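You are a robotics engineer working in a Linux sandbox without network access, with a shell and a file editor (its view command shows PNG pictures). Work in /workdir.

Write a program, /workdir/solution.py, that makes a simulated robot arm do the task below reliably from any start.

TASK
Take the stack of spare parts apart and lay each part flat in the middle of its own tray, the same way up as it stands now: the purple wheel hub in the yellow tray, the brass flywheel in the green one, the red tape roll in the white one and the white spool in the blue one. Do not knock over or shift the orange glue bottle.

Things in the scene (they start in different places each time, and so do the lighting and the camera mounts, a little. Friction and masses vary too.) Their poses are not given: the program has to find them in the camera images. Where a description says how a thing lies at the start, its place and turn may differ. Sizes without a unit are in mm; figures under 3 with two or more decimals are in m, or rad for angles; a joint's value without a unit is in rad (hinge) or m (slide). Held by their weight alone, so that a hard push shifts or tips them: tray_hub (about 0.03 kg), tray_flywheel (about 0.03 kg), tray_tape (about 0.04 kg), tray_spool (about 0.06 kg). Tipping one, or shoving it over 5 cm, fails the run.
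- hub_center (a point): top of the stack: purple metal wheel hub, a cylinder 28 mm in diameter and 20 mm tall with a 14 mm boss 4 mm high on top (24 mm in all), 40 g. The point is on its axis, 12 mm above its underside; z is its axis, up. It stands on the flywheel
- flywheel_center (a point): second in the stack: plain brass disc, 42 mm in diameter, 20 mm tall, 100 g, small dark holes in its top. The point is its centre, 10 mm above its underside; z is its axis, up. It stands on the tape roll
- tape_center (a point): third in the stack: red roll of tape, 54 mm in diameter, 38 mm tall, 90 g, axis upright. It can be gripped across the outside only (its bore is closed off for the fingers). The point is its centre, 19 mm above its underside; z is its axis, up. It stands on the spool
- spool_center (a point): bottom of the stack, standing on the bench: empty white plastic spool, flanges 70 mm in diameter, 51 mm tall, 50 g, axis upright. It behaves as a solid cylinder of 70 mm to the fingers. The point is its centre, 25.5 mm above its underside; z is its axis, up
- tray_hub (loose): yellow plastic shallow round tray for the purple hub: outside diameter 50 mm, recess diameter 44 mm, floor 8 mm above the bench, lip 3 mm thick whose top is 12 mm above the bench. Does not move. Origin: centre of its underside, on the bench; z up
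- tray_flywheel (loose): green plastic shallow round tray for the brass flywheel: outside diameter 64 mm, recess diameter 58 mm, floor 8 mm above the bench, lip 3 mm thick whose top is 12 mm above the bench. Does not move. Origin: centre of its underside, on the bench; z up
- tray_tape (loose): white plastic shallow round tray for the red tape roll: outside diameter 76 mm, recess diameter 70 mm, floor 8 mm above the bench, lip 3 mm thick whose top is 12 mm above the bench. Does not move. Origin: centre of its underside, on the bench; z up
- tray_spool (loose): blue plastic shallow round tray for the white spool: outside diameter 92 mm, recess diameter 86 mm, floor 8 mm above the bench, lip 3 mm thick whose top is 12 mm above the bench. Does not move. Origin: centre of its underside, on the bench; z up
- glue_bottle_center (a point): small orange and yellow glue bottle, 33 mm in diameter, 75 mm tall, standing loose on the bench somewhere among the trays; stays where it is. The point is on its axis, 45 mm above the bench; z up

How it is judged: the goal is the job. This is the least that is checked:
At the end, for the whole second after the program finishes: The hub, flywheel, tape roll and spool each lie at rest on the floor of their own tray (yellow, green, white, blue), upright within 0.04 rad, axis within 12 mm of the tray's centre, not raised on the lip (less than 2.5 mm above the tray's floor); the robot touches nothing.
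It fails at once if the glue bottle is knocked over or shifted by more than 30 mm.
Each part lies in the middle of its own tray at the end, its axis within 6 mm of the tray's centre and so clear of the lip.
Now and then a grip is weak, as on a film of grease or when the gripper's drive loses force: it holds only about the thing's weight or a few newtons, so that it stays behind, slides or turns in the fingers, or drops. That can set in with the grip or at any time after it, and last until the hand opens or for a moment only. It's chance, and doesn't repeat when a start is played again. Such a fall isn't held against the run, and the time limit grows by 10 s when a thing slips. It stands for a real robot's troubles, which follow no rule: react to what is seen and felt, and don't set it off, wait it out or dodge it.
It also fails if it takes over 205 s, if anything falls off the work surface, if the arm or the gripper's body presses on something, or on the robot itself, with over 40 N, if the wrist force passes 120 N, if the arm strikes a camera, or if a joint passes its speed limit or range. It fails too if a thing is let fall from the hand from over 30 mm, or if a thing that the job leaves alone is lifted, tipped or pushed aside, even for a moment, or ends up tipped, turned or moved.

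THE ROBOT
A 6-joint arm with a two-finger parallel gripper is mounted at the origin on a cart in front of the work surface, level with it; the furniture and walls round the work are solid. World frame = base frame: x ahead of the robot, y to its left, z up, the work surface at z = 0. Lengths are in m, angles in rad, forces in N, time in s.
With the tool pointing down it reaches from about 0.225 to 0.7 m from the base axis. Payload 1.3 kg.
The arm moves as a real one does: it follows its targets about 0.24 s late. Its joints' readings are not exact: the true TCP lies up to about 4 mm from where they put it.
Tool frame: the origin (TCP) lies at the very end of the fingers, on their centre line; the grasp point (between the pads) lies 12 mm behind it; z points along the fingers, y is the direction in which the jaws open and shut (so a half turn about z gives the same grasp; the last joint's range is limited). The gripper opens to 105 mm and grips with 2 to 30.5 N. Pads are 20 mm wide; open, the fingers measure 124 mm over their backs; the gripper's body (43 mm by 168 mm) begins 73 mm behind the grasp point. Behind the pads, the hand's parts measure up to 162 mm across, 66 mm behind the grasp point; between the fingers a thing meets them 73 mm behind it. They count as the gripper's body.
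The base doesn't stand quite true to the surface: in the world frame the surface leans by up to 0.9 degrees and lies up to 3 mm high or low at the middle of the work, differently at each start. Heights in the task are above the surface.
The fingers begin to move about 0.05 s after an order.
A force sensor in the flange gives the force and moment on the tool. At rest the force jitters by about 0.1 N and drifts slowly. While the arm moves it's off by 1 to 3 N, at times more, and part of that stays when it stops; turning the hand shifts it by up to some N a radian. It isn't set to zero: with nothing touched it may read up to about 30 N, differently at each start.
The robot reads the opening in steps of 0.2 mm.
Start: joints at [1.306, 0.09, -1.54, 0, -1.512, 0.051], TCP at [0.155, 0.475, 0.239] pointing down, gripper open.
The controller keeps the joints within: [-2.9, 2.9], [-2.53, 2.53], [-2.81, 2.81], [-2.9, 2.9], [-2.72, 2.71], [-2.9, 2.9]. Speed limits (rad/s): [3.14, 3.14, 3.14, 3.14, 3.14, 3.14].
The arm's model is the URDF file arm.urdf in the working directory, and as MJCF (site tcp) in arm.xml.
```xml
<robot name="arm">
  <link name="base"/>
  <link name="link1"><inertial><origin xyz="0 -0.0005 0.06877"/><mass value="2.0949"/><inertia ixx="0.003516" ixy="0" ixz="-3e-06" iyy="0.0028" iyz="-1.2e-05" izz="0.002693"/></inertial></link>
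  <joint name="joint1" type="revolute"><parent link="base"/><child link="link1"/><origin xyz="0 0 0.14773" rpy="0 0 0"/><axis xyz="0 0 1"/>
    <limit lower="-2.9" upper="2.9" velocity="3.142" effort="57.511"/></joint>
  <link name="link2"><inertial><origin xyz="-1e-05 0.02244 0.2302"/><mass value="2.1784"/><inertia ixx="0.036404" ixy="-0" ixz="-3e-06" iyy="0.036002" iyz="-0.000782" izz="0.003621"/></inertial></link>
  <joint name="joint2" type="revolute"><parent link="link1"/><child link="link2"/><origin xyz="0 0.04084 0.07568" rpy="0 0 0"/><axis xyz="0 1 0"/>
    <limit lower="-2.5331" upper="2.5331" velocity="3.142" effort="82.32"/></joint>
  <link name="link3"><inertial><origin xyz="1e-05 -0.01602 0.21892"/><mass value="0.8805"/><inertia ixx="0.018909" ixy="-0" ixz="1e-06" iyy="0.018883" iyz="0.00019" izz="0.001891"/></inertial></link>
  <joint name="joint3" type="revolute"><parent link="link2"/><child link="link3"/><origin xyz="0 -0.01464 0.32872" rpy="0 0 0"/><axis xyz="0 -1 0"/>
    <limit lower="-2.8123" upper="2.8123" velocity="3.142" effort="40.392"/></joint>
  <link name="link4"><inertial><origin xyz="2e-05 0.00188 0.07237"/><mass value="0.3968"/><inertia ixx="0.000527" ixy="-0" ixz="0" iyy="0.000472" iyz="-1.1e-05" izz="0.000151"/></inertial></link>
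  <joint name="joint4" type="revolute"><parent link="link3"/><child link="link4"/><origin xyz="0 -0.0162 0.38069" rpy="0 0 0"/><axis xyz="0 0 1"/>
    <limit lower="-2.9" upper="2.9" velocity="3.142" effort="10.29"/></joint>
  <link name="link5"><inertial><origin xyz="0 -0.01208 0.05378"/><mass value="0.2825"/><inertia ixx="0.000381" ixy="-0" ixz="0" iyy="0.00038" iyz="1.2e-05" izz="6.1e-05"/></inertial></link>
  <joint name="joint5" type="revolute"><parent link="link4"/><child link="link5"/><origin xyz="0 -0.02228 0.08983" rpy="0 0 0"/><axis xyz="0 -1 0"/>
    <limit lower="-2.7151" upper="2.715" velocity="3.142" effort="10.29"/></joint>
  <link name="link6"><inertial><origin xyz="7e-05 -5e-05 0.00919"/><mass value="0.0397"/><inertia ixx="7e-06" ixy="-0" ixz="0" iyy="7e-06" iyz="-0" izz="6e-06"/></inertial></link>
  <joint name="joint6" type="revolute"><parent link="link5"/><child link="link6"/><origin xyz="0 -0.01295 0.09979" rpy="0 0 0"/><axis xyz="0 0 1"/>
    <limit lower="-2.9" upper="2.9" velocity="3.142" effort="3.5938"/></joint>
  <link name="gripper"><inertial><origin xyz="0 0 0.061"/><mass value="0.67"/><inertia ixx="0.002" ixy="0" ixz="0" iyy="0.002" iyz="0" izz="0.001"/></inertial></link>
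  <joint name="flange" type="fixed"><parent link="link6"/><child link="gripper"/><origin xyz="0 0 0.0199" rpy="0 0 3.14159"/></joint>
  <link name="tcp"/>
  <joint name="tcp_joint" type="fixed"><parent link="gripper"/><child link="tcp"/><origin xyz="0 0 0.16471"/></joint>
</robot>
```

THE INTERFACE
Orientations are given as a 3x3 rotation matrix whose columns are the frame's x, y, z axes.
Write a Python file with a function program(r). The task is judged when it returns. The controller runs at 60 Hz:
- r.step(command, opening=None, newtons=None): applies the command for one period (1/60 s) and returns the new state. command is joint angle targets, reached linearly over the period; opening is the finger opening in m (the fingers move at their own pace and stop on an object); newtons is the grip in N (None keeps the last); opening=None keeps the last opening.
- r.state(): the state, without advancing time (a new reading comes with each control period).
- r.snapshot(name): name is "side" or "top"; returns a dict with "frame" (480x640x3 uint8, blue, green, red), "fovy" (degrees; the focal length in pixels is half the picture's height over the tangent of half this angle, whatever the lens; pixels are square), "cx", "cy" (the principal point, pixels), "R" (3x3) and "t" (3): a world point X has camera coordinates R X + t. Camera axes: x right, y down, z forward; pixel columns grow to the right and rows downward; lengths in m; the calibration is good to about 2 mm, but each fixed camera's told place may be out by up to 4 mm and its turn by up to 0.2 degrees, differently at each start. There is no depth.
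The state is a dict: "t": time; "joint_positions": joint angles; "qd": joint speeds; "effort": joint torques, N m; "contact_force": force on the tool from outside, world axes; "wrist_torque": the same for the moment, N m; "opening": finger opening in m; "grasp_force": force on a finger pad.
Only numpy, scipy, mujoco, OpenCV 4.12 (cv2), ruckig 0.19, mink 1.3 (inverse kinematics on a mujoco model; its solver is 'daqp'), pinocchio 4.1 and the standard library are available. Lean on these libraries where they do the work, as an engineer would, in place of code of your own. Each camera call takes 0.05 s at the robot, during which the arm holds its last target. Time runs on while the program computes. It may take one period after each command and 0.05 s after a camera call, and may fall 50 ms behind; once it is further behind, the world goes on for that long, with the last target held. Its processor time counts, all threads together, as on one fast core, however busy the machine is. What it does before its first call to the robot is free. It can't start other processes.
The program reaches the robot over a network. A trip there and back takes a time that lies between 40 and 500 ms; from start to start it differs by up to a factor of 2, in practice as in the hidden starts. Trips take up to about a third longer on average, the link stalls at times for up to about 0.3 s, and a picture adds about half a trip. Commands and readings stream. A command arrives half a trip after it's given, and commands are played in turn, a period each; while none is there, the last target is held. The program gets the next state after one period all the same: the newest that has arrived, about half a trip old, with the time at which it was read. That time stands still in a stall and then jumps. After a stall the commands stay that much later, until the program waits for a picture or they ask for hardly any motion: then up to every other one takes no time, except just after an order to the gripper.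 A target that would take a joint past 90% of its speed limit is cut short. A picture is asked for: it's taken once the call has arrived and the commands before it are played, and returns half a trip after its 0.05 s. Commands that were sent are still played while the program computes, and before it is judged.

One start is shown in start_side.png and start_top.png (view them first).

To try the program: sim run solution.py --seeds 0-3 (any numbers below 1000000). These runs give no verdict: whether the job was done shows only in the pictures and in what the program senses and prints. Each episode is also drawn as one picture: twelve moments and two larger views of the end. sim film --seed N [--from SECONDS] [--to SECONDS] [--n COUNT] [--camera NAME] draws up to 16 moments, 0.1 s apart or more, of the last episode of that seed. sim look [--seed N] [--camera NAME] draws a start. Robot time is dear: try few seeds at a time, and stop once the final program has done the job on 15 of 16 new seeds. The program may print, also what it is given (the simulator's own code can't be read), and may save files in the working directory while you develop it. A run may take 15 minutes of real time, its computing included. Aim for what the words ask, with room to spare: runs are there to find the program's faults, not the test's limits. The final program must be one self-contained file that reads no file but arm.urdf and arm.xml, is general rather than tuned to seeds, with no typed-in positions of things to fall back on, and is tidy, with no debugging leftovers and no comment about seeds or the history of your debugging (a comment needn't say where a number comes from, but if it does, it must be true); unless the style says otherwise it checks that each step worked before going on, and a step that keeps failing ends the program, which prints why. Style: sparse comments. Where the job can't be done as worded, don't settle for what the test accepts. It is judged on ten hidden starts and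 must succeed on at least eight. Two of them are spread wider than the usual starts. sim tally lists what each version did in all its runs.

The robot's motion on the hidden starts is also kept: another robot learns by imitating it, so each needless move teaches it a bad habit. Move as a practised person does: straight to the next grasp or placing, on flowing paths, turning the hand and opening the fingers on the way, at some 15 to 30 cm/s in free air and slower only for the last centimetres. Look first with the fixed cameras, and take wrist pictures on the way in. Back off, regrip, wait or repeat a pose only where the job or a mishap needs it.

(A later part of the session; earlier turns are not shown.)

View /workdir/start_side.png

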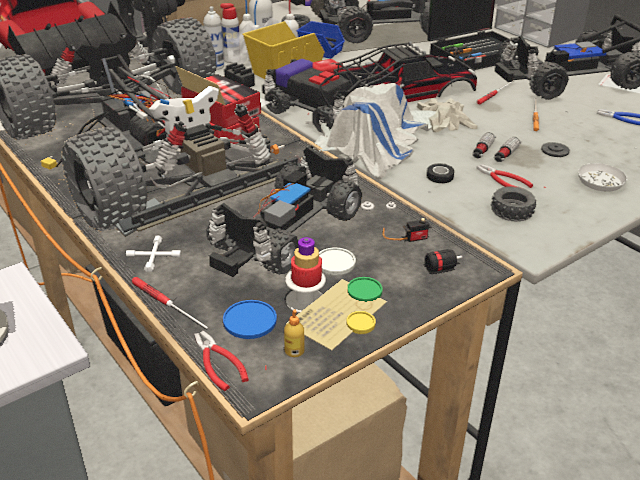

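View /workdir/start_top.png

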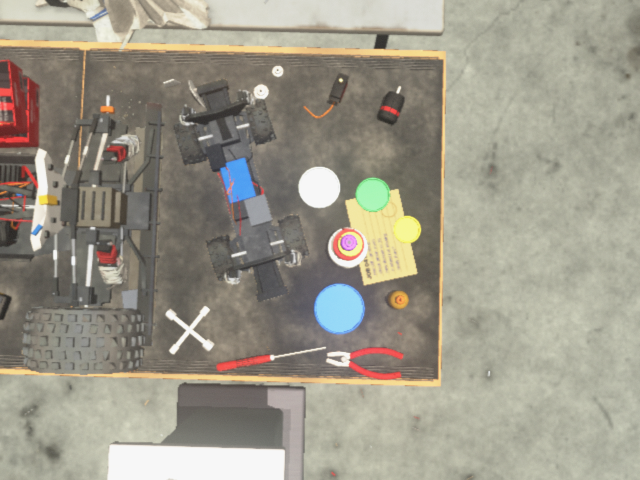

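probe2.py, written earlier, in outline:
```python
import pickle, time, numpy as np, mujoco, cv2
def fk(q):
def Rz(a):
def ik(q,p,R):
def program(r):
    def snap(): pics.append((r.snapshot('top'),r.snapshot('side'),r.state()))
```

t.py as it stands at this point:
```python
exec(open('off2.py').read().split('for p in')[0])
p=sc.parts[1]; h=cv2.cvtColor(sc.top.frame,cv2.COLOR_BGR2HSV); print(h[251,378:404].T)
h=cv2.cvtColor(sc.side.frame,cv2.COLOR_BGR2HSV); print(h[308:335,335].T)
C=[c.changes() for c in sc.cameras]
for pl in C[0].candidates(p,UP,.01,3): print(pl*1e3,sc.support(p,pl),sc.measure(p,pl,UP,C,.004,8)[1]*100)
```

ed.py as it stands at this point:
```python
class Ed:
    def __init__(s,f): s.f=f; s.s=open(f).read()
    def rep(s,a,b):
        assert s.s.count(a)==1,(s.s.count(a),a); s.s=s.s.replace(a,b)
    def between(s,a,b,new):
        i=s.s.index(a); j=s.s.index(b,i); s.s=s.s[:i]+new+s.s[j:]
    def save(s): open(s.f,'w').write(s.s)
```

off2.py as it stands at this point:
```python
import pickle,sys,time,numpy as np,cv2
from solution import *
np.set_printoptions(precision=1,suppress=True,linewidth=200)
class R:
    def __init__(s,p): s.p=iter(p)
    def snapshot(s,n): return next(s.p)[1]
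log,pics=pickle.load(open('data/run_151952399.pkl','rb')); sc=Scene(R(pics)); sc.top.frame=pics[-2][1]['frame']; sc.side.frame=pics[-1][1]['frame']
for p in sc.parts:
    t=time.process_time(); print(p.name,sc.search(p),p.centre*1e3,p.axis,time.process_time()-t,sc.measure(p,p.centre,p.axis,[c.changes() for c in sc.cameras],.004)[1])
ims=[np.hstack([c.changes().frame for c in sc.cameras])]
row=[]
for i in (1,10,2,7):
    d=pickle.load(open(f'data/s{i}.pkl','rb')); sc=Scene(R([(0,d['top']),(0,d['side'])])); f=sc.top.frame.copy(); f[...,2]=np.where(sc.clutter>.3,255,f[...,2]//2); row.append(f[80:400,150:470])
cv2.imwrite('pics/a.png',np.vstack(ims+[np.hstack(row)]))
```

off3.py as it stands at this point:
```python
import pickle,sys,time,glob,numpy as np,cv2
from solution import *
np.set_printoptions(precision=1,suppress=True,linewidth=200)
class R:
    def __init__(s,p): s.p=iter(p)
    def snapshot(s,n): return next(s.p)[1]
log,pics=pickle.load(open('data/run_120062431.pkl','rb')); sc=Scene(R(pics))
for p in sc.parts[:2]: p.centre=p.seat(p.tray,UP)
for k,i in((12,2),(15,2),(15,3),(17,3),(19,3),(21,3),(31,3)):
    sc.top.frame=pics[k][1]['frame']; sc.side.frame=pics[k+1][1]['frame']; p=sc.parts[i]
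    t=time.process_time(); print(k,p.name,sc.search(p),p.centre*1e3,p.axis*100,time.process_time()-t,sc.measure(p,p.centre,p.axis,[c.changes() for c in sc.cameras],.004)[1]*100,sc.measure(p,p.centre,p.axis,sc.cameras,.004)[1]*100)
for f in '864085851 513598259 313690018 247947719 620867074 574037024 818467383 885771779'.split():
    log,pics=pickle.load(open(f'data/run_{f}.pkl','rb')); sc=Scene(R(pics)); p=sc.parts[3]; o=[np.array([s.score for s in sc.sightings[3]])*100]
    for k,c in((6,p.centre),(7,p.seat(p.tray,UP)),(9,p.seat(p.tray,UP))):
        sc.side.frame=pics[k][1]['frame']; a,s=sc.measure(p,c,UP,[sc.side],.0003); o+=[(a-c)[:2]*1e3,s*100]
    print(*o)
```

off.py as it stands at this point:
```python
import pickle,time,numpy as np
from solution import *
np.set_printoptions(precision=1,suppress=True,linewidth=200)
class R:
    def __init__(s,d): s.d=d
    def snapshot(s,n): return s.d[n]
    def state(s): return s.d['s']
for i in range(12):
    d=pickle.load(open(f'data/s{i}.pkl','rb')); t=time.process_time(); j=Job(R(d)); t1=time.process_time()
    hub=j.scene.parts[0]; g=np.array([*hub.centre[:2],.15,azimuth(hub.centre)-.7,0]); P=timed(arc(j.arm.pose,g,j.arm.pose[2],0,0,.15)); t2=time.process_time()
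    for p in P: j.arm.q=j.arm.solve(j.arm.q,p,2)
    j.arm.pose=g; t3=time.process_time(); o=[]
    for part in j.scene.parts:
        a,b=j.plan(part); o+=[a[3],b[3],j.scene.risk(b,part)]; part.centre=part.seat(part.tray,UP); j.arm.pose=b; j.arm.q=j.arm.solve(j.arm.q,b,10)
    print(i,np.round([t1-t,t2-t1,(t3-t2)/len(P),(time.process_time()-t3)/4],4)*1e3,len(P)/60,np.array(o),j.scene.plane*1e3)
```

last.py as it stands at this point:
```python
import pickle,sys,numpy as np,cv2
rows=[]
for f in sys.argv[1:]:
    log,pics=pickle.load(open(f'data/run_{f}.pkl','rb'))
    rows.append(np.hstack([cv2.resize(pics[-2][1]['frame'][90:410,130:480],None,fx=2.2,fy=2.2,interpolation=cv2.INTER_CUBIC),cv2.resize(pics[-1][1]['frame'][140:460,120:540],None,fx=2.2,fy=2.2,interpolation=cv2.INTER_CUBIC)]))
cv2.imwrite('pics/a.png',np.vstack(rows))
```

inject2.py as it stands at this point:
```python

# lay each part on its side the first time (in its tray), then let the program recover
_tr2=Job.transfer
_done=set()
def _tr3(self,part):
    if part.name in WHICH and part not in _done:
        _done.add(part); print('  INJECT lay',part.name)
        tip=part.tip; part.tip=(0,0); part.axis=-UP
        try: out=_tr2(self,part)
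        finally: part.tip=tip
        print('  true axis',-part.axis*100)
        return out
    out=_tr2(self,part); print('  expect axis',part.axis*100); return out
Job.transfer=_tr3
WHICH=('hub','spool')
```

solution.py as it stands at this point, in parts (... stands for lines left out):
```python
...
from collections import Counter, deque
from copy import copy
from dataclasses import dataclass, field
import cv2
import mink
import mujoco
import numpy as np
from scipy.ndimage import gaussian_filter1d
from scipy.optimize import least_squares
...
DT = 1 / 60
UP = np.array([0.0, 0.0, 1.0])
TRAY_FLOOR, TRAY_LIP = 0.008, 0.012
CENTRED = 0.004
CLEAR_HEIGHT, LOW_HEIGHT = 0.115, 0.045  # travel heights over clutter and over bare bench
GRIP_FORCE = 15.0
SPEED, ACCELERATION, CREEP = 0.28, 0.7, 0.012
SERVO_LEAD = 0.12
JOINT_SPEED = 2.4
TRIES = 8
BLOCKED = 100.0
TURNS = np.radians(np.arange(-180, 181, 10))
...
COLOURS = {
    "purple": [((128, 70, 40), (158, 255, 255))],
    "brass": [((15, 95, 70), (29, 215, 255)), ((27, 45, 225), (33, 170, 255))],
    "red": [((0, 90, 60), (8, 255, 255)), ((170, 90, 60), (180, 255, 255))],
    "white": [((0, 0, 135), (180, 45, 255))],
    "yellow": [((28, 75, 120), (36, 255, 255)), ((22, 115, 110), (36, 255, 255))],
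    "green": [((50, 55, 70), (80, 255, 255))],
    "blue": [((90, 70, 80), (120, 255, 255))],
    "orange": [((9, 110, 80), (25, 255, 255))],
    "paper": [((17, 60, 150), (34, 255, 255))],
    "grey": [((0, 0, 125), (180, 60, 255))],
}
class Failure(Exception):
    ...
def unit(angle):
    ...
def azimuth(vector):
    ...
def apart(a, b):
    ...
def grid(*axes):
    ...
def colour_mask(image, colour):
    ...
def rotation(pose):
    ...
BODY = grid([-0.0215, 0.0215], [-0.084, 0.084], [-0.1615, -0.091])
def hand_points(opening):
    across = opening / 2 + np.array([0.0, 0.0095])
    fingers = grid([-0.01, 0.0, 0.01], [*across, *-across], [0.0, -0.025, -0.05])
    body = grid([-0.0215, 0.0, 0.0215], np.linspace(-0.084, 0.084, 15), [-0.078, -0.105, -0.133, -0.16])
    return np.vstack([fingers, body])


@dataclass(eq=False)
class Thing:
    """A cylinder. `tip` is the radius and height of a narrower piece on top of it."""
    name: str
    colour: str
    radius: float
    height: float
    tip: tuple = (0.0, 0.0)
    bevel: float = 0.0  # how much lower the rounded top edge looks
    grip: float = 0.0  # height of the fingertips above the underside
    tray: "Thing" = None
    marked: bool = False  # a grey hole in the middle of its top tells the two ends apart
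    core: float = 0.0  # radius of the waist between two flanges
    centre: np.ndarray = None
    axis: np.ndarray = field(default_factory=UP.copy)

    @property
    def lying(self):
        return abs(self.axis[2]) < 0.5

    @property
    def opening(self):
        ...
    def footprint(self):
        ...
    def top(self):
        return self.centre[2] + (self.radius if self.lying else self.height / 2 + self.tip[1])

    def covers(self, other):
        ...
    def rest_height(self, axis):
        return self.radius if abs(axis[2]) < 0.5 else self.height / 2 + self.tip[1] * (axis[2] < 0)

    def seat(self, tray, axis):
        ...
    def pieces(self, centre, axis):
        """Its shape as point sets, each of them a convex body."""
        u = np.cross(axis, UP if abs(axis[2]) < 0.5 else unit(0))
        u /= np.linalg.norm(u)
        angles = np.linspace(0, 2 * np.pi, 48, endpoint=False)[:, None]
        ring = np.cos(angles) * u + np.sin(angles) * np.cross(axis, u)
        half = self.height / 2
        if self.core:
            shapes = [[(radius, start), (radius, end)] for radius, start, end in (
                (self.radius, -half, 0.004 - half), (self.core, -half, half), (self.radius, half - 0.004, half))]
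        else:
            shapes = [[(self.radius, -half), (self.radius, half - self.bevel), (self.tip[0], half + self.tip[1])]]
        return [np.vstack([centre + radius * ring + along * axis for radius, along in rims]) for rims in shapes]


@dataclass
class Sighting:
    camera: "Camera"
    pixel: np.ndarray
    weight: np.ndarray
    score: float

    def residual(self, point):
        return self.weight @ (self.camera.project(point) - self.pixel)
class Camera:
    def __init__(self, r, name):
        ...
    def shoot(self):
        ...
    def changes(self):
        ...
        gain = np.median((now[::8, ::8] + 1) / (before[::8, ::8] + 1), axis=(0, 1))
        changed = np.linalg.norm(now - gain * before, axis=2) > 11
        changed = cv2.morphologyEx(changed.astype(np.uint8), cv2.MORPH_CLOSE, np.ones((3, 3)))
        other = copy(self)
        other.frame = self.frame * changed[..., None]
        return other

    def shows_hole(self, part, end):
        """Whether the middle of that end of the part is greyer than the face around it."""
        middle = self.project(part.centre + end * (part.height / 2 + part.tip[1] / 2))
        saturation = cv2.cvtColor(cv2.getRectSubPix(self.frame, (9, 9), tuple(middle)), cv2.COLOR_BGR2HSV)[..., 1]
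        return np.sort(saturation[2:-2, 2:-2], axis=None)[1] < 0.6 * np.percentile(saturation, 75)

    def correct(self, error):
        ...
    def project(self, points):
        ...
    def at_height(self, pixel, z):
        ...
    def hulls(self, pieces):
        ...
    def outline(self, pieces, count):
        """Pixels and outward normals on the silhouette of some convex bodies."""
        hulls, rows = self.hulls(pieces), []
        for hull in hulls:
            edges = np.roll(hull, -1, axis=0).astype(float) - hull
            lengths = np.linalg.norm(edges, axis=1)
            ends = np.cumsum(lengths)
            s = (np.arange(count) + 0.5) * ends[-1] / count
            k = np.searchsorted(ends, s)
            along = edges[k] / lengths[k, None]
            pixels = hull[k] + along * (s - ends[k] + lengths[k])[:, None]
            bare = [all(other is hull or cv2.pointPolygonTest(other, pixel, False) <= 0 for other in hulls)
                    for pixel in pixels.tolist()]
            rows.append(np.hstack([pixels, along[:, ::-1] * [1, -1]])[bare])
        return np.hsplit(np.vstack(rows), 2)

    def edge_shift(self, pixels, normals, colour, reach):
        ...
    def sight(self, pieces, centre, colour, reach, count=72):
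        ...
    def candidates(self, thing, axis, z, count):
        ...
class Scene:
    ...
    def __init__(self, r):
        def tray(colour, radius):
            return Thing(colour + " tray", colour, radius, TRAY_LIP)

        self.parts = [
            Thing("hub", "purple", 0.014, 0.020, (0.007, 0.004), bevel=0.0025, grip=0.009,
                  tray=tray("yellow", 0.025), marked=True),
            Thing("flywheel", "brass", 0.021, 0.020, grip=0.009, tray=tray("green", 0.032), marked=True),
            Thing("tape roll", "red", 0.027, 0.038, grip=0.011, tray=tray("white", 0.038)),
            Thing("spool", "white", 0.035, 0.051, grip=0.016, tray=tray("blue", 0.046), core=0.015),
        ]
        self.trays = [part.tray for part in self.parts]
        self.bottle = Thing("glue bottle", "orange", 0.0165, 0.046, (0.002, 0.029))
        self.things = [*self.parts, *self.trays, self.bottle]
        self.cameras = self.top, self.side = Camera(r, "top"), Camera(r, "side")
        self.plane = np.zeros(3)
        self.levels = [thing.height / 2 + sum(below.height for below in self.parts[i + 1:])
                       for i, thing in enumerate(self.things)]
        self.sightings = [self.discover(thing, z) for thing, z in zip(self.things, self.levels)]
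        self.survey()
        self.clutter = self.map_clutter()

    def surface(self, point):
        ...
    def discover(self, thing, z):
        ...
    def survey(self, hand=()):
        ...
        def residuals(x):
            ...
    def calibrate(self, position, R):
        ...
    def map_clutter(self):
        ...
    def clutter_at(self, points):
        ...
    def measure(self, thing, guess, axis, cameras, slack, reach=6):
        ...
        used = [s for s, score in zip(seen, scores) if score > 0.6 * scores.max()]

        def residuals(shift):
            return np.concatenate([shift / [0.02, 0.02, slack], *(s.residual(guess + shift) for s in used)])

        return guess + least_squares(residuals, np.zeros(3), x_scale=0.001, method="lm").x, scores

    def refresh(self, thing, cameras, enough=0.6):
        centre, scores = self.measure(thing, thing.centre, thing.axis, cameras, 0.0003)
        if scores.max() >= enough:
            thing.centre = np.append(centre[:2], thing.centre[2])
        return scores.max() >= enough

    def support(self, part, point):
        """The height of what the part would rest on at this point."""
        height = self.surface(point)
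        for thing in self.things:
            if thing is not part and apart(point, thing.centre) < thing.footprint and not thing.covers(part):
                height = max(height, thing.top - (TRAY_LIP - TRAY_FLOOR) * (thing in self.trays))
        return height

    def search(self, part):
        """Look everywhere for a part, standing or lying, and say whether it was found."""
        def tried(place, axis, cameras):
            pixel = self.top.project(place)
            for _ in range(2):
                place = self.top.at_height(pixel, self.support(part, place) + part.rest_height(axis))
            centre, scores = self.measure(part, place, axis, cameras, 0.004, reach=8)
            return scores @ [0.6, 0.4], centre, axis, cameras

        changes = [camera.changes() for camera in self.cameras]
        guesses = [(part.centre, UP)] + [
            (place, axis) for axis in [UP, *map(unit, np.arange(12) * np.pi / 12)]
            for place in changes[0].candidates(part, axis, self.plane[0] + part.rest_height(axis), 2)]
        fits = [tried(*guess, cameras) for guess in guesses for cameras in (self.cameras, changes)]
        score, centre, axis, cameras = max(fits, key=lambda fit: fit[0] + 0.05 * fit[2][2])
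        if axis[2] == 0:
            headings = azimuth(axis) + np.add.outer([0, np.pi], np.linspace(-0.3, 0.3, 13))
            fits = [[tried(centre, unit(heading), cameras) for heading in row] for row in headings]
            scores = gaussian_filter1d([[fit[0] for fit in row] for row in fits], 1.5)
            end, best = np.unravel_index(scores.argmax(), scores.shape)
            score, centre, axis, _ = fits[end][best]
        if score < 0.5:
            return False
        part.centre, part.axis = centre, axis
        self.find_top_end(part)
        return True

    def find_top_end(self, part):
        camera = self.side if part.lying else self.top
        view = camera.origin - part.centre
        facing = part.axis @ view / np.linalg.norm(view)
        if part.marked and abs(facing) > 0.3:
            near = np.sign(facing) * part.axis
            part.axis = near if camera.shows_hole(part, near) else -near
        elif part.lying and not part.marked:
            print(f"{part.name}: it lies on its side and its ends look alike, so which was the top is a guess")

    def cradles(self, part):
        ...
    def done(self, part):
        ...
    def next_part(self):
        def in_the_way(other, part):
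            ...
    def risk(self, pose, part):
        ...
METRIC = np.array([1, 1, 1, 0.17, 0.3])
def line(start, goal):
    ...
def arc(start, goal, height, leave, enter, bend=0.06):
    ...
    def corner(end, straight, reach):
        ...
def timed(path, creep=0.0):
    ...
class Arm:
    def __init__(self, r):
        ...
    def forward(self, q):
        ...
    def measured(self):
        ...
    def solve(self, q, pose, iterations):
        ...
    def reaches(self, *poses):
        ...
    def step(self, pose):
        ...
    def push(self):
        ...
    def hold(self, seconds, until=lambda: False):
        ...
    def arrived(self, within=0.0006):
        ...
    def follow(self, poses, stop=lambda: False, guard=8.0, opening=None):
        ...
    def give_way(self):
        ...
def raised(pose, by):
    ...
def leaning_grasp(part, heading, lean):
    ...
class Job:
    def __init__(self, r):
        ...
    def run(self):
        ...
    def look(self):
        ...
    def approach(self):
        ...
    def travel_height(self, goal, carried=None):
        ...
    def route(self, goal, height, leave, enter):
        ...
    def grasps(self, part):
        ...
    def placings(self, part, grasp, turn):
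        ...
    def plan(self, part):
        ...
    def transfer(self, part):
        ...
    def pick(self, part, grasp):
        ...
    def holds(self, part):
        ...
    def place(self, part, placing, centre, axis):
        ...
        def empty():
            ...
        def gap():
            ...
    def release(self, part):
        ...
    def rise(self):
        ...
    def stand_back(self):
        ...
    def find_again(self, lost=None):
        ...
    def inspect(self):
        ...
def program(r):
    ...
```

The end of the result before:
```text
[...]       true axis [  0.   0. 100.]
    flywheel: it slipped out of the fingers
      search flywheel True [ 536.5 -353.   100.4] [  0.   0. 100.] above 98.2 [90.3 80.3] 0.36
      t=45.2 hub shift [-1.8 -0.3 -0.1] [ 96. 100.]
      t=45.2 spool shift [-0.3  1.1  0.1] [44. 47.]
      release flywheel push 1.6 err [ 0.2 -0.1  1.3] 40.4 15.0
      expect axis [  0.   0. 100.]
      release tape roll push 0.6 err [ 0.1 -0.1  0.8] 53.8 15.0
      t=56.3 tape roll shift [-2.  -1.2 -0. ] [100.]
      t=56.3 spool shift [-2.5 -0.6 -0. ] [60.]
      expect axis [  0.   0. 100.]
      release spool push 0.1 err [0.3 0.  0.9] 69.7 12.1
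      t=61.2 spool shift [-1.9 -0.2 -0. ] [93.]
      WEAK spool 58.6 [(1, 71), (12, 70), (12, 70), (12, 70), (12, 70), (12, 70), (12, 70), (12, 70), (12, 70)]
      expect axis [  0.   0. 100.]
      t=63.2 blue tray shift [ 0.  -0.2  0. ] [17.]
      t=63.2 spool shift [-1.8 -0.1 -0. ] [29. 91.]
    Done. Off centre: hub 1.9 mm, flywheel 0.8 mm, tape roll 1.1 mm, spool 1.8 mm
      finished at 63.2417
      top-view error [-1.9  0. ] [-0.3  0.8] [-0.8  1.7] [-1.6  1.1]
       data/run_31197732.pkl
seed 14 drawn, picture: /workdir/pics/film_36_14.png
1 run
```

```bash
cd /workdir; cat > t.py <<'E'
import pickle,sys,time,glob,numpy as np,cv2
from solution import *
from probe2 import fk
np.set_printoptions(precision=1,suppress=True,linewidth=200)
class R:
    def __init__(s,p): s.p=iter(p)
    def snapshot(s,n): return next(s.p)[1]
ims=[]
for f,k,c,ax in(('31197732',4,[596.6,-219.8,23.3],[-.555,-.832,0]),('31197732',6,[466,-264.7,18],[.555,.832,0]),('314248641',4,[645.2,-320.3,25.4],[.5,.866,0]),('120062431',4,[455.8,-378.5,22.3],[-.13,.99,0])):
    log,pics=pickle.load(open(f'data/run_{f}.pkl','rb')); sc=Scene(R(pics)); sc.top.frame=pics[2][1]['frame']; sc.side.frame=pics[3][1]['frame']; sc.calibrate(*fk(pics[3][2]['joint_positions']))
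    sc.top.frame=pics[k][1]['frame']; sc.side.frame=pics[k+1][1]['frame']; p=sc.parts[0]; c=np.array(c)/1e3; ax=np.array(ax); ch=[x.changes() for x in sc.cameras]
    for a in(UP,-UP,ax,-ax): print(a,*[sc.measure(p,c,a,C,.004)[1]*100 for C in(sc.cameras,ch)])
    print(sc.search(p),p.axis)
    row=[]
    for cam in sc.cameras:
        u,v=np.rint(cam.project(c)).astype(int); h=20; kk=400/(2*h)
        im=cv2.resize(cam.frame[v-h:v+h,u-h:u+h],(400,400),interpolation=cv2.INTER_CUBIC)
        for X in cam.outline(p.pieces(c,ax),30)[0]: cv2.circle(im,tuple(((X-[u-h,v-h]+.5)*kk).astype(int)),2,(255,255,0),-1)
        row.append(im)
    ims.append(np.vstack(row))
cv2.imwrite('pics/a.png',np.hstack(ims))
E
python t.py
```

View /workdir/pics/a.png

```text
[0. 0. 1.] [77.8 91.7] [77.8 86.1]
[-0. -0. -1.] [80.6 95.8] [80.6 81.9]
[-0.6 -0.8  0. ] [ 80.6 100. ] [80.6 98.6]
[ 0.6  0.8 -0. ] [ 69.4 100. ] [69.4 98.6]
True [-0. -0. -1.]
[0. 0. 1.] [ 88.9 100. ] [88.9 63.9]
[-0. -0. -1.] [ 86.1 100. ] [86.1 70.8]
[0.6 0.8 0. ] [ 62.5 100. ] [62.5 84.7]
[-0.6 -0.8 -0. ] [ 79.2 100. ] [79.2 80.6]
True [0. 0. 1.]
[0. 0. 1.] [62.5 95.8] [84.7 72.2]
[-0. -0. -1.] [61.1 94.4] [56.9 84.7]
[0.5 0.9 0. ] [88.9 98.6] [56.9 87.5]
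[-0.5 -0.9 -0. ] [69.4 98.6] [54.2 91.7]
True [0.5 0.8 0. ]
[0. 0. 1.] [77.8 75. ] [88.9 73.6]
[-0. -0. -1.] [77.8 72.2] [86.1 80.6]
[-0.1  1.   0. ] [ 95.8 100. ] [68.1 93.1]
[ 0.1 -1.  -0. ] [ 72.2 100. ] [61.1 95.8]
True [-0.1  1.   0. ]
```

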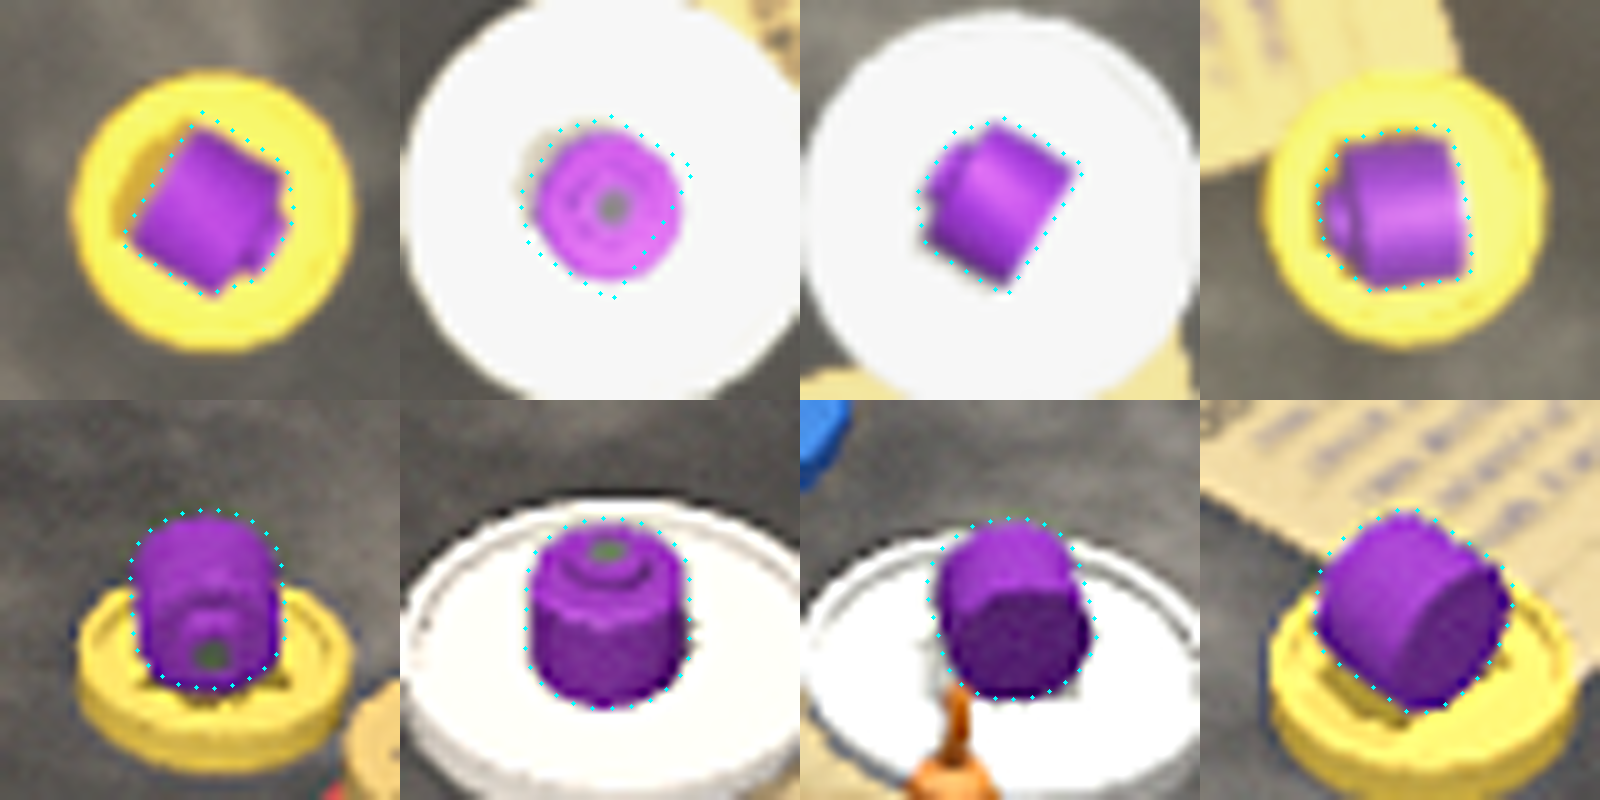

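```bash
cd /workdir; python - <<'E'
from ed import Ed
e=Ed('solution.py')
e.between('@dataclass(eq=False)','    @property\n    def lying','''@dataclass(eq=False)
class Thing:
    """A cylinder, which may carry a narrower tip."""
    name: str
    colour: str
    radius: float
    height: float
    tip: float = 0.0
    shape: tuple = ()  # how it looks, if not plain: (radius, from, to) of each section, from its centre
    marked: bool = False  # a grey hole in the middle of its top tells the two ends apart
    grip: float = 0.0  # height of the fingertips above its underside
    tray: "Thing" = None
    centre: np.ndarray = None
    axis: np.ndarray = field(default_factory=UP.copy)

''')
e.s=e.s.replace("self.tip[1]","self.tip").replace("part.tip[1]","part.tip")
e.between("        half = self.height / 2\n","\n\n@dataclass\nclass Sighting",'''        return [np.vstack([centre + radius * ring + along * axis for along in ends])
                for radius, *ends in self.shape or [(self.radius, -self.height / 2, self.height / 2)]]
''')
e.between('            Thing("hub"','            Thing("flywheel"','''            Thing("hub", "purple", 0.014, 0.020, tip=0.004, grip=0.009, tray=tray("yellow", 0.025), marked=True,
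                  shape=((0.0133, -0.01, 0.009), (0.007, 0.009, 0.0135))),
''')
e.rep("tray=tray(\"blue\", 0.046), core=0.015),","tray=tray(\"blue\", 0.046),\n                  shape=((0.035, -0.0255, -0.0215), (0.015, -0.0255, 0.0255), (0.035, 0.0215, 0.0255))),")
e.rep('0.0165, 0.046, (0.002, 0.029))','0.0165, 0.05, tip=0.025)')
e.rep('''            edges = np.roll(hull, -1, axis=0).astype(float) - hull
            lengths = np.linalg.norm(edges, axis=1)
            ends = np.cumsum(lengths)
            s = (np.arange(count) + 0.5) * ends[-1] / count
''','''            edges = np.roll(hull, -1, axis=0).astype(float) - hull
            lengths = np.linalg.norm(edges, axis=1)
            ends = np.cumsum(lengths)
            s = np.arange(spacing / 2, ends[-1], spacing)
''')
e.rep("        for hull in hulls:\n            edges","        spacing = max(cv2.arcLength(hull, True) for hull in hulls) / count\n        for hull in hulls:\n            edges")
e.rep("def shows_hole(self, part, end):","def shows_hole(self, part, centre, end):")
e.rep("self.project(part.centre + end *","self.project(centre + end *")
e.rep("camera.shows_hole(part, near)","camera.shows_hole(part, part.centre, near)")
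e.between("        changes = [camera.changes()","        if score < 0.5:",'''        def best(axes, guesses=()):
            guesses = [*guesses, *((place, axis) for axis in axes for place in changes[0].candidates(
                part, axis, self.plane[0] + part.rest_height(axis), 2))]
            return max((tried(*guess, cameras) for guess in guesses for cameras in (self.cameras, changes)),
                       key=lambda fit: fit[0])

        changes = [camera.changes() for camera in self.cameras]
        _, centre, axis, _ = best(map(unit, np.arange(12) * np.pi / 12), [(part.centre, unit(0))])
        headings = azimuth(axis) + np.add.outer([0, np.pi], np.linspace(-0.4, 0.4, 13))
        fits = [[max((tried(centre, unit(heading), cameras) for cameras in (self.cameras, changes)),
                     key=lambda fit: fit[0]) for heading in row] for row in headings]
        scores = gaussian_filter1d([[fit[0] for fit in row] for row in fits], 1.5)
        end, index = np.unravel_index(scores.argmax(), scores.shape)
        lying, standing = fits[end][index], best([UP], [(part.centre, UP)])
        lead = 0.1 if not part.marked or self.top.shows_hole(part, standing[1], UP) else 0.0
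        score, centre, axis, _ = standing if standing[0] + lead > lying[0] else lying
''')
e.s=e.s.replace("return scores @ [0.6, 0.4], centre, axis, cameras","return scores @ [0.6, 0.4], centre, axis").replace("_, centre, axis, _ = best","_, centre, axis = best").replace("score, centre, axis, _ = standing","score, centre, axis = standing")
e.rep('''        def tried(place, axis, cameras):
''','''        def tried(place, axis):
''')
e.rep('''            centre, scores = self.measure(part, place, axis, cameras, 0.004, reach=8)
            return scores @ [0.6, 0.4], centre, axis
''','''            fits = [self.measure(part, place, axis, cameras, 0.004, reach=8) for cameras in (self.cameras, changes)]
            return max(((scores @ [0.6, 0.4], centre, axis) for centre, scores in fits), key=lambda fit: fit[0])
''')
e.between("        def best(axes","        scores = gaussian_filter1d([[",'''        def best(*axes):
            guesses = [(place, axis) for axis in axes
                       for place in changes[0].candidates(part, axis, self.plane[0] + part.rest_height(axis), 2)]
            return max((tried(*guess) for guess in [(part.centre, axes[0]), *guesses]), key=lambda fit: fit[0])

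        changes = [camera.changes() for camera in self.cameras]
        _, centre, axis = best(*map(unit, np.arange(12) * np.pi / 12))
        headings = azimuth(axis) + np.add.outer([0, np.pi], np.linspace(-0.4, 0.4, 13))
        fits = [[tried(centre, unit(heading)) for heading in row] for row in headings]
''')
e.rep("best([UP], [(part.centre, UP)])","best(UP)")
e.save()
for f in('inject2.py','inject3.py'):
    h=Ed(f); h.rep("part.tip=(0,0)","part.tip=0."); h.save()
E
python t.py; python off2.py; python off3.py; python off.py
```

```text
[0. 0. 1.] [ 87.5 100. ] [87.5 72.2]
[-0. -0. -1.] [ 91.7 100. ] [91.7 77.8]
[-0.6 -0.8  0. ] [100. 100.] [100.   76.4]
[ 0.6  0.8 -0. ] [ 66.7 100. ] [66.7 83.3]
True [-0.6 -0.8  0. ]
[0. 0. 1.] [100. 100.] [100.   80.6]
[-0. -0. -1.] [100. 100.] [100.   63.9]
[0.6 0.8 0. ] [ 64.6 100. ] [64.6 86.1]
[-0.6 -0.8 -0. ] [ 70.5 100. ] [70.5 68.1]
True [0. 0. 1.]
[0. 0. 1.] [79.2 97.2] [73.6 88.9]
[-0. -0. -1.] [79.2 91.7] [76.4 90.3]
[0.5 0.9 0. ] [ 94.9 100. ] [55.7 91.7]
[-0.5 -0.9 -0. ] [ 56.1 100. ] [59.1 80.6]
True [0.5 0.9 0. ]
[0. 0. 1.] [86.1 76.4] [83.3 75. ]
[-0. -0. -1.] [86.1 69.4] [79.2 75. ]
[-0.1  1.   0. ] [ 96.1 100. ] [58.4 77.8]
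[ 0.1 -1.  -0. ] [ 79.7 100. ] [66.2 75. ]
True [-0.1  1.   0. ]
hub True [ 441.  -173.1   14.2] [0. 0. 1.] 0.5830551280000003 [0.6 0.9]
flywheel True [ 521.2 -338.7    7.5] [-0. -0. -1.] 0.5795410329999999 [1.  0.6]
tape roll True [ 477.1 -270.5   67.5] [0. 0. 1.] 0.7046985129999999 [0.4 0.3]
spool True [ 477.9 -269.6   24.1] [0. 0. 1.] 1.078285491 [0. 0.]
tape roll: it lies on its side and its ends look alike, so which was the top is a guess
12 tape roll True [ 672.4 -237.5   31.9] [25.9 96.6  0. ] 0.5759110550000002 [90.3 76.4] [100.   87.5]
tape roll: it lies on its side and its ends look alike, so which was the top is a guess
15 tape roll True [ 670.8 -243.2   31.8] [38.  92.5  0. ] 0.8903470740000001 [66.7 90.3] [97.2 95.8]
spool: it lies on its side and its ends look alike, so which was the top is a guess
15 spool True [ 409.5 -147.4   42.7] [44.1 89.7  0. ] 1.1738977029999997 [90.5 78.3] [89.1 86.1]
spool: it lies on its side and its ends look alike, so which was the top is a guess
17 spool True [ 409.2 -147.3   43.2] [44.1 89.7  0. ] 0.7722648890000006 [90.5 79.3] [89.8 84.3]
spool: it lies on its side and its ends look alike, so which was the top is a guess
19 spool True [ 399.6 -141.1   42.9] [44.1 89.7  0. ] 1.1668977719999996 [91.9 85.7] [89.1 87.6]
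spool: it lies on its side and its ends look alike, so which was the top is a guess
21 spool True [ 403.2 -141.1   43. ] [44.1 89.7  0. ] 1.1176674009999994 [94.  81.3] [92.6 89.8]
spool: it lies on its side and its ends look alike, so which was the top is a guess
31 spool True [ 403.2 -141.1   43. ] [44.1 89.7  0. ] 0.7210906149999996 [94.  81.3] [92.6 88.7]
[61.3 65.7] [1.  0.3] [80.] [-2.5 -0.9] [94.2] [-2.5 -0.7] [91.4]
[98.6 77. ] [0.1 0.3] [100.] [-0.7 -0.2] [87.5] [-0.6 -0.4] [100.]
[100.   47.1] [-0.4 -1.4] [68.2] [0.9 0.3] [98.2] [0.8 0.3] [93.9]
[87.8 63.2] [0.4 0.8] [83.3] [0.  0.4] [73.2] [0.  0.1] [87.2]
[95.9 50.2] [-0.8 -1.8] [20.1] [-1.3 -0.9] [97.1] [-1.3 -0.9] [99.]
[65.3 67.6] [-0.9 -1. ] [72.8] [-0.6  0.1] [100.] [-0.5  0.2] [100.]
[78.7 48.5] [-1.3 -1.2] [63.1] [-0.9  1.3] [87.8] [-0.7  1.4] [92.5]
[55.3 41.1] [-2.1 -0. ] [55.2] [0.9 0.6] [99.4] [0.8 0.6] [100.]
0 [578.5   1.6   0.3  66.7] 3.6166666666666667 [-1.2 -1.2  2.1 -1.2 -1.2  2.1 -1.2 -1.2  1.5 -1.2 -1.2  0.5] [-0.4 -5.6  0.6]
1 [221.1   1.5   0.3  60. ] 4.2 [-1.4 -1.   2.2 -1.  -1.   2.1 -1.  -1.   1.5 -1.7 -1.   0.5] [ -0.6 -20.5  -0.4]
2 [605.1   1.5   0.3  68.4] 4.283333333333333 [-1.2 -0.7  2.3 -0.7 -0.7  2.3 -0.7 -0.7  1.5 -0.5 -0.9  0.7] [0.  4.2 7.3]
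3 [604.    1.    0.3  74.6] 4.15 [-1.4 -1.1  2.3 -1.1 -0.9  2.1 -0.9 -0.9  1.5 -0.9 -0.9  0.4] [-1.3 10.6  4.9]
4 [600.4   1.8   0.3  49.7] 4.233333333333333 [-1.4 -1.1  2.2 -1.1 -0.9  2.1 -0.9 -0.9  1.5 -0.9 -1.1  0.5] [ 0.4 -7.6 -1.1]
5 [487.1   1.    0.2  38. ] 3.6333333333333333 [-1.2 -1.2  2.1 -1.2 -1.   2.2 -1.  -1.   1.5 -1.  -1.   0.5] [-0.5  4.9  7.9]
6 [517.9   1.2   0.3  45.2] 3.966666666666667 [-1.1 -0.8  3.  -0.8 -0.8  2.1 -0.8 -0.8  1.5 -1.  -1.   0.5] [ 1.2 -7.5 12.8]
7 [625.8   0.9   0.2  70.3] 4.133333333333334 [-1.4 -1.4  2.1 -1.4 -1.4  2.2 -1.4 -0.7  1.5 -0.7 -0.7  0.6] [-0.8  3.7  7.5]
8 [596.3   1.4   0.3  68.5] 3.933333333333333 [-1.2 -1.2  2.2 -1.2 -1.2  2.1 -1.2 -1.2  1.5 -0.6 -0.6  0.4] [-1.8 -6.8 -2.9]
9 [648.6   0.9   0.4  65.8] 4.266666666666667 [-1.4 -1.4  3.  -1.4 -1.   2.2 -1.  -1.   1.5 -1.5 -0.9  0.6] [-1.5 -0.  -4.6]
10 [545.8   0.9   0.2  38. ] 4.25 [-1.3 -1.3  2.1 -1.3 -1.3  2.1 -1.3  0.1  2.3 -0.3 -0.3  0.4] [ 0.2 -8.6  3.9]
11 [510.9   0.9   0.2  39.5] 4.233333333333333 [-1.3 -1.5  2.3 -1.5 -1.2  2.2 -1.2 -1.   1.5 -1.  -1.   0.4] [ 0.3  6.  -5.2]
```

```bash
cd /workdir; python - <<'E'
from ed import Ed
e=Ed('solution.py')
e.between("    def refresh(self","    def support(",'''    def refresh(self, thing, cameras, enough=0.6):
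        """Update a thing that should be about where and how it was, and say whether it is."""
        centre, scores = self.measure(thing, thing.centre, thing.axis, cameras, 0.0003)
        from_above = cameras[0] is self.top and scores[0] > 0.75 and thing.marked and thing.axis[2] > 0.5
        if scores.max() < enough or (from_above and not self.top.shows_hole(thing, centre, UP)):
            return False
        thing.centre = np.append(centre[:2], thing.centre[2])
        return True

''')
e.save()
E
mkdir -p looks; time (for s in $(seq 100 159); do f=$(sim look --seed $s --camera top | sed 's/picture: //'); mv $f looks/$s.png; done)
cat > t.py <<'E'
import pickle,glob,numpy as np,cv2
from solution import *
np.set_printoptions(precision=2,suppress=True,linewidth=200)
d=pickle.load(open('data/s0.pkl','rb'))
class R:
    def snapshot(s,n): return d[n]
sc=Scene(R()); top=sc.top; tiles=[]
for f in sorted(glob.glob('looks/*.png')):
    top.frame=cv2.imread(f); im=top.frame.copy(); o=[]; bad=False
    for th,z in zip(sc.things,sc.levels):
        hub=sc.parts[0]
        pl=[np.append(hub.centre[:2],z)] if th in sc.parts[1:] else [p for p in top.candidates(th,UP,z,3) if th is hub or apart(p,hub.centre)>.04]
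        S=sorted([top.sight(th.pieces(p,UP),p,th.colour,6) for p in pl],key=lambda s:-s.score)
        th.centre=top.at_height(S[0].pixel,z); sec=max([s.score for s in S[1:] if np.linalg.norm(s.pixel-S[0].pixel)>5],default=0)
        o.append(f'{S[0].score:.2f}/{sec:.2f}'); bad|=(S[0].score-sec<.45)
        cv2.drawMarker(im,tuple(S[0].pixel.astype(int)),(0,0,0),0,6)
    if bad: print(f,*o); tiles.append(cv2.resize(im[110:370,200:460],None,fx=1.5,fy=1.5))
tiles=(tiles+[tiles[0]*0]*15)[:15]
cv2.imwrite('pics/a.png',np.vstack([np.hstack(tiles[k:k+5]) for k in(0,5,10)]))
E
python t.py
```

View /workdir/pics/a.png

```text
looks/111.png 1.00/0.00 0.83/0.00 0.97/0.00 0.68/0.00 1.00/0.00 1.00/0.00 1.00/0.31 1.00/0.21 0.82/0.43
looks/113.png 1.00/0.00 0.85/0.00 0.81/0.00 0.56/0.00 1.00/0.00 1.00/0.00 1.00/0.27 0.92/0.25 0.61/0.25
looks/116.png 1.00/0.00 1.00/0.00 1.00/0.00 0.77/0.00 1.00/0.00 1.00/0.00 0.67/0.24 1.00/0.25 0.69/0.25
looks/117.png 1.00/0.00 1.00/0.00 0.71/0.00 0.82/0.00 0.71/0.00 1.00/0.00 0.71/0.33 1.00/0.23 1.00/0.25
looks/118.png 1.00/0.00 1.00/0.00 0.99/0.00 0.57/0.00 1.00/0.00 0.89/0.00 0.71/0.36 0.99/0.24 0.97/0.29
looks/119.png 1.00/0.00 1.00/0.00 0.99/0.00 1.00/0.00 0.88/0.28 1.00/0.00 1.00/0.62 1.00/0.26 0.96/0.22
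looks/121.png 1.00/0.00 0.71/0.00 0.93/0.00 0.45/0.00 0.85/0.00 0.79/0.00 0.93/0.28 1.00/0.21 0.58/0.25
looks/124.png 1.00/0.00 1.00/0.00 0.92/0.00 0.52/0.00 1.00/0.00 1.00/0.00 0.77/0.44 0.94/0.20 0.96/0.28
looks/129.png 1.00/0.00 1.00/0.00 1.00/0.00 0.59/0.00 1.00/0.00 0.96/0.00 0.76/0.35 1.00/0.26 0.94/0.43
looks/138.png 1.00/0.00 1.00/0.00 0.99/0.00 0.99/0.00 1.00/0.00 1.00/0.00 0.49/0.26 0.96/0.22 0.71/0.24
looks/141.png 1.00/0.00 0.89/0.00 0.89/0.00 0.57/0.00 1.00/0.00 1.00/0.00 1.00/0.29 1.00/0.24 1.00/0.64
looks/156.png 1.00/0.00 1.00/0.00 0.97/0.00 1.00/0.00 1.00/0.00 1.00/0.00 0.98/0.43 0.56/0.22 1.00/0.35

real	4m20.275s
user	0m2.626s
sys	0m1.486s
```

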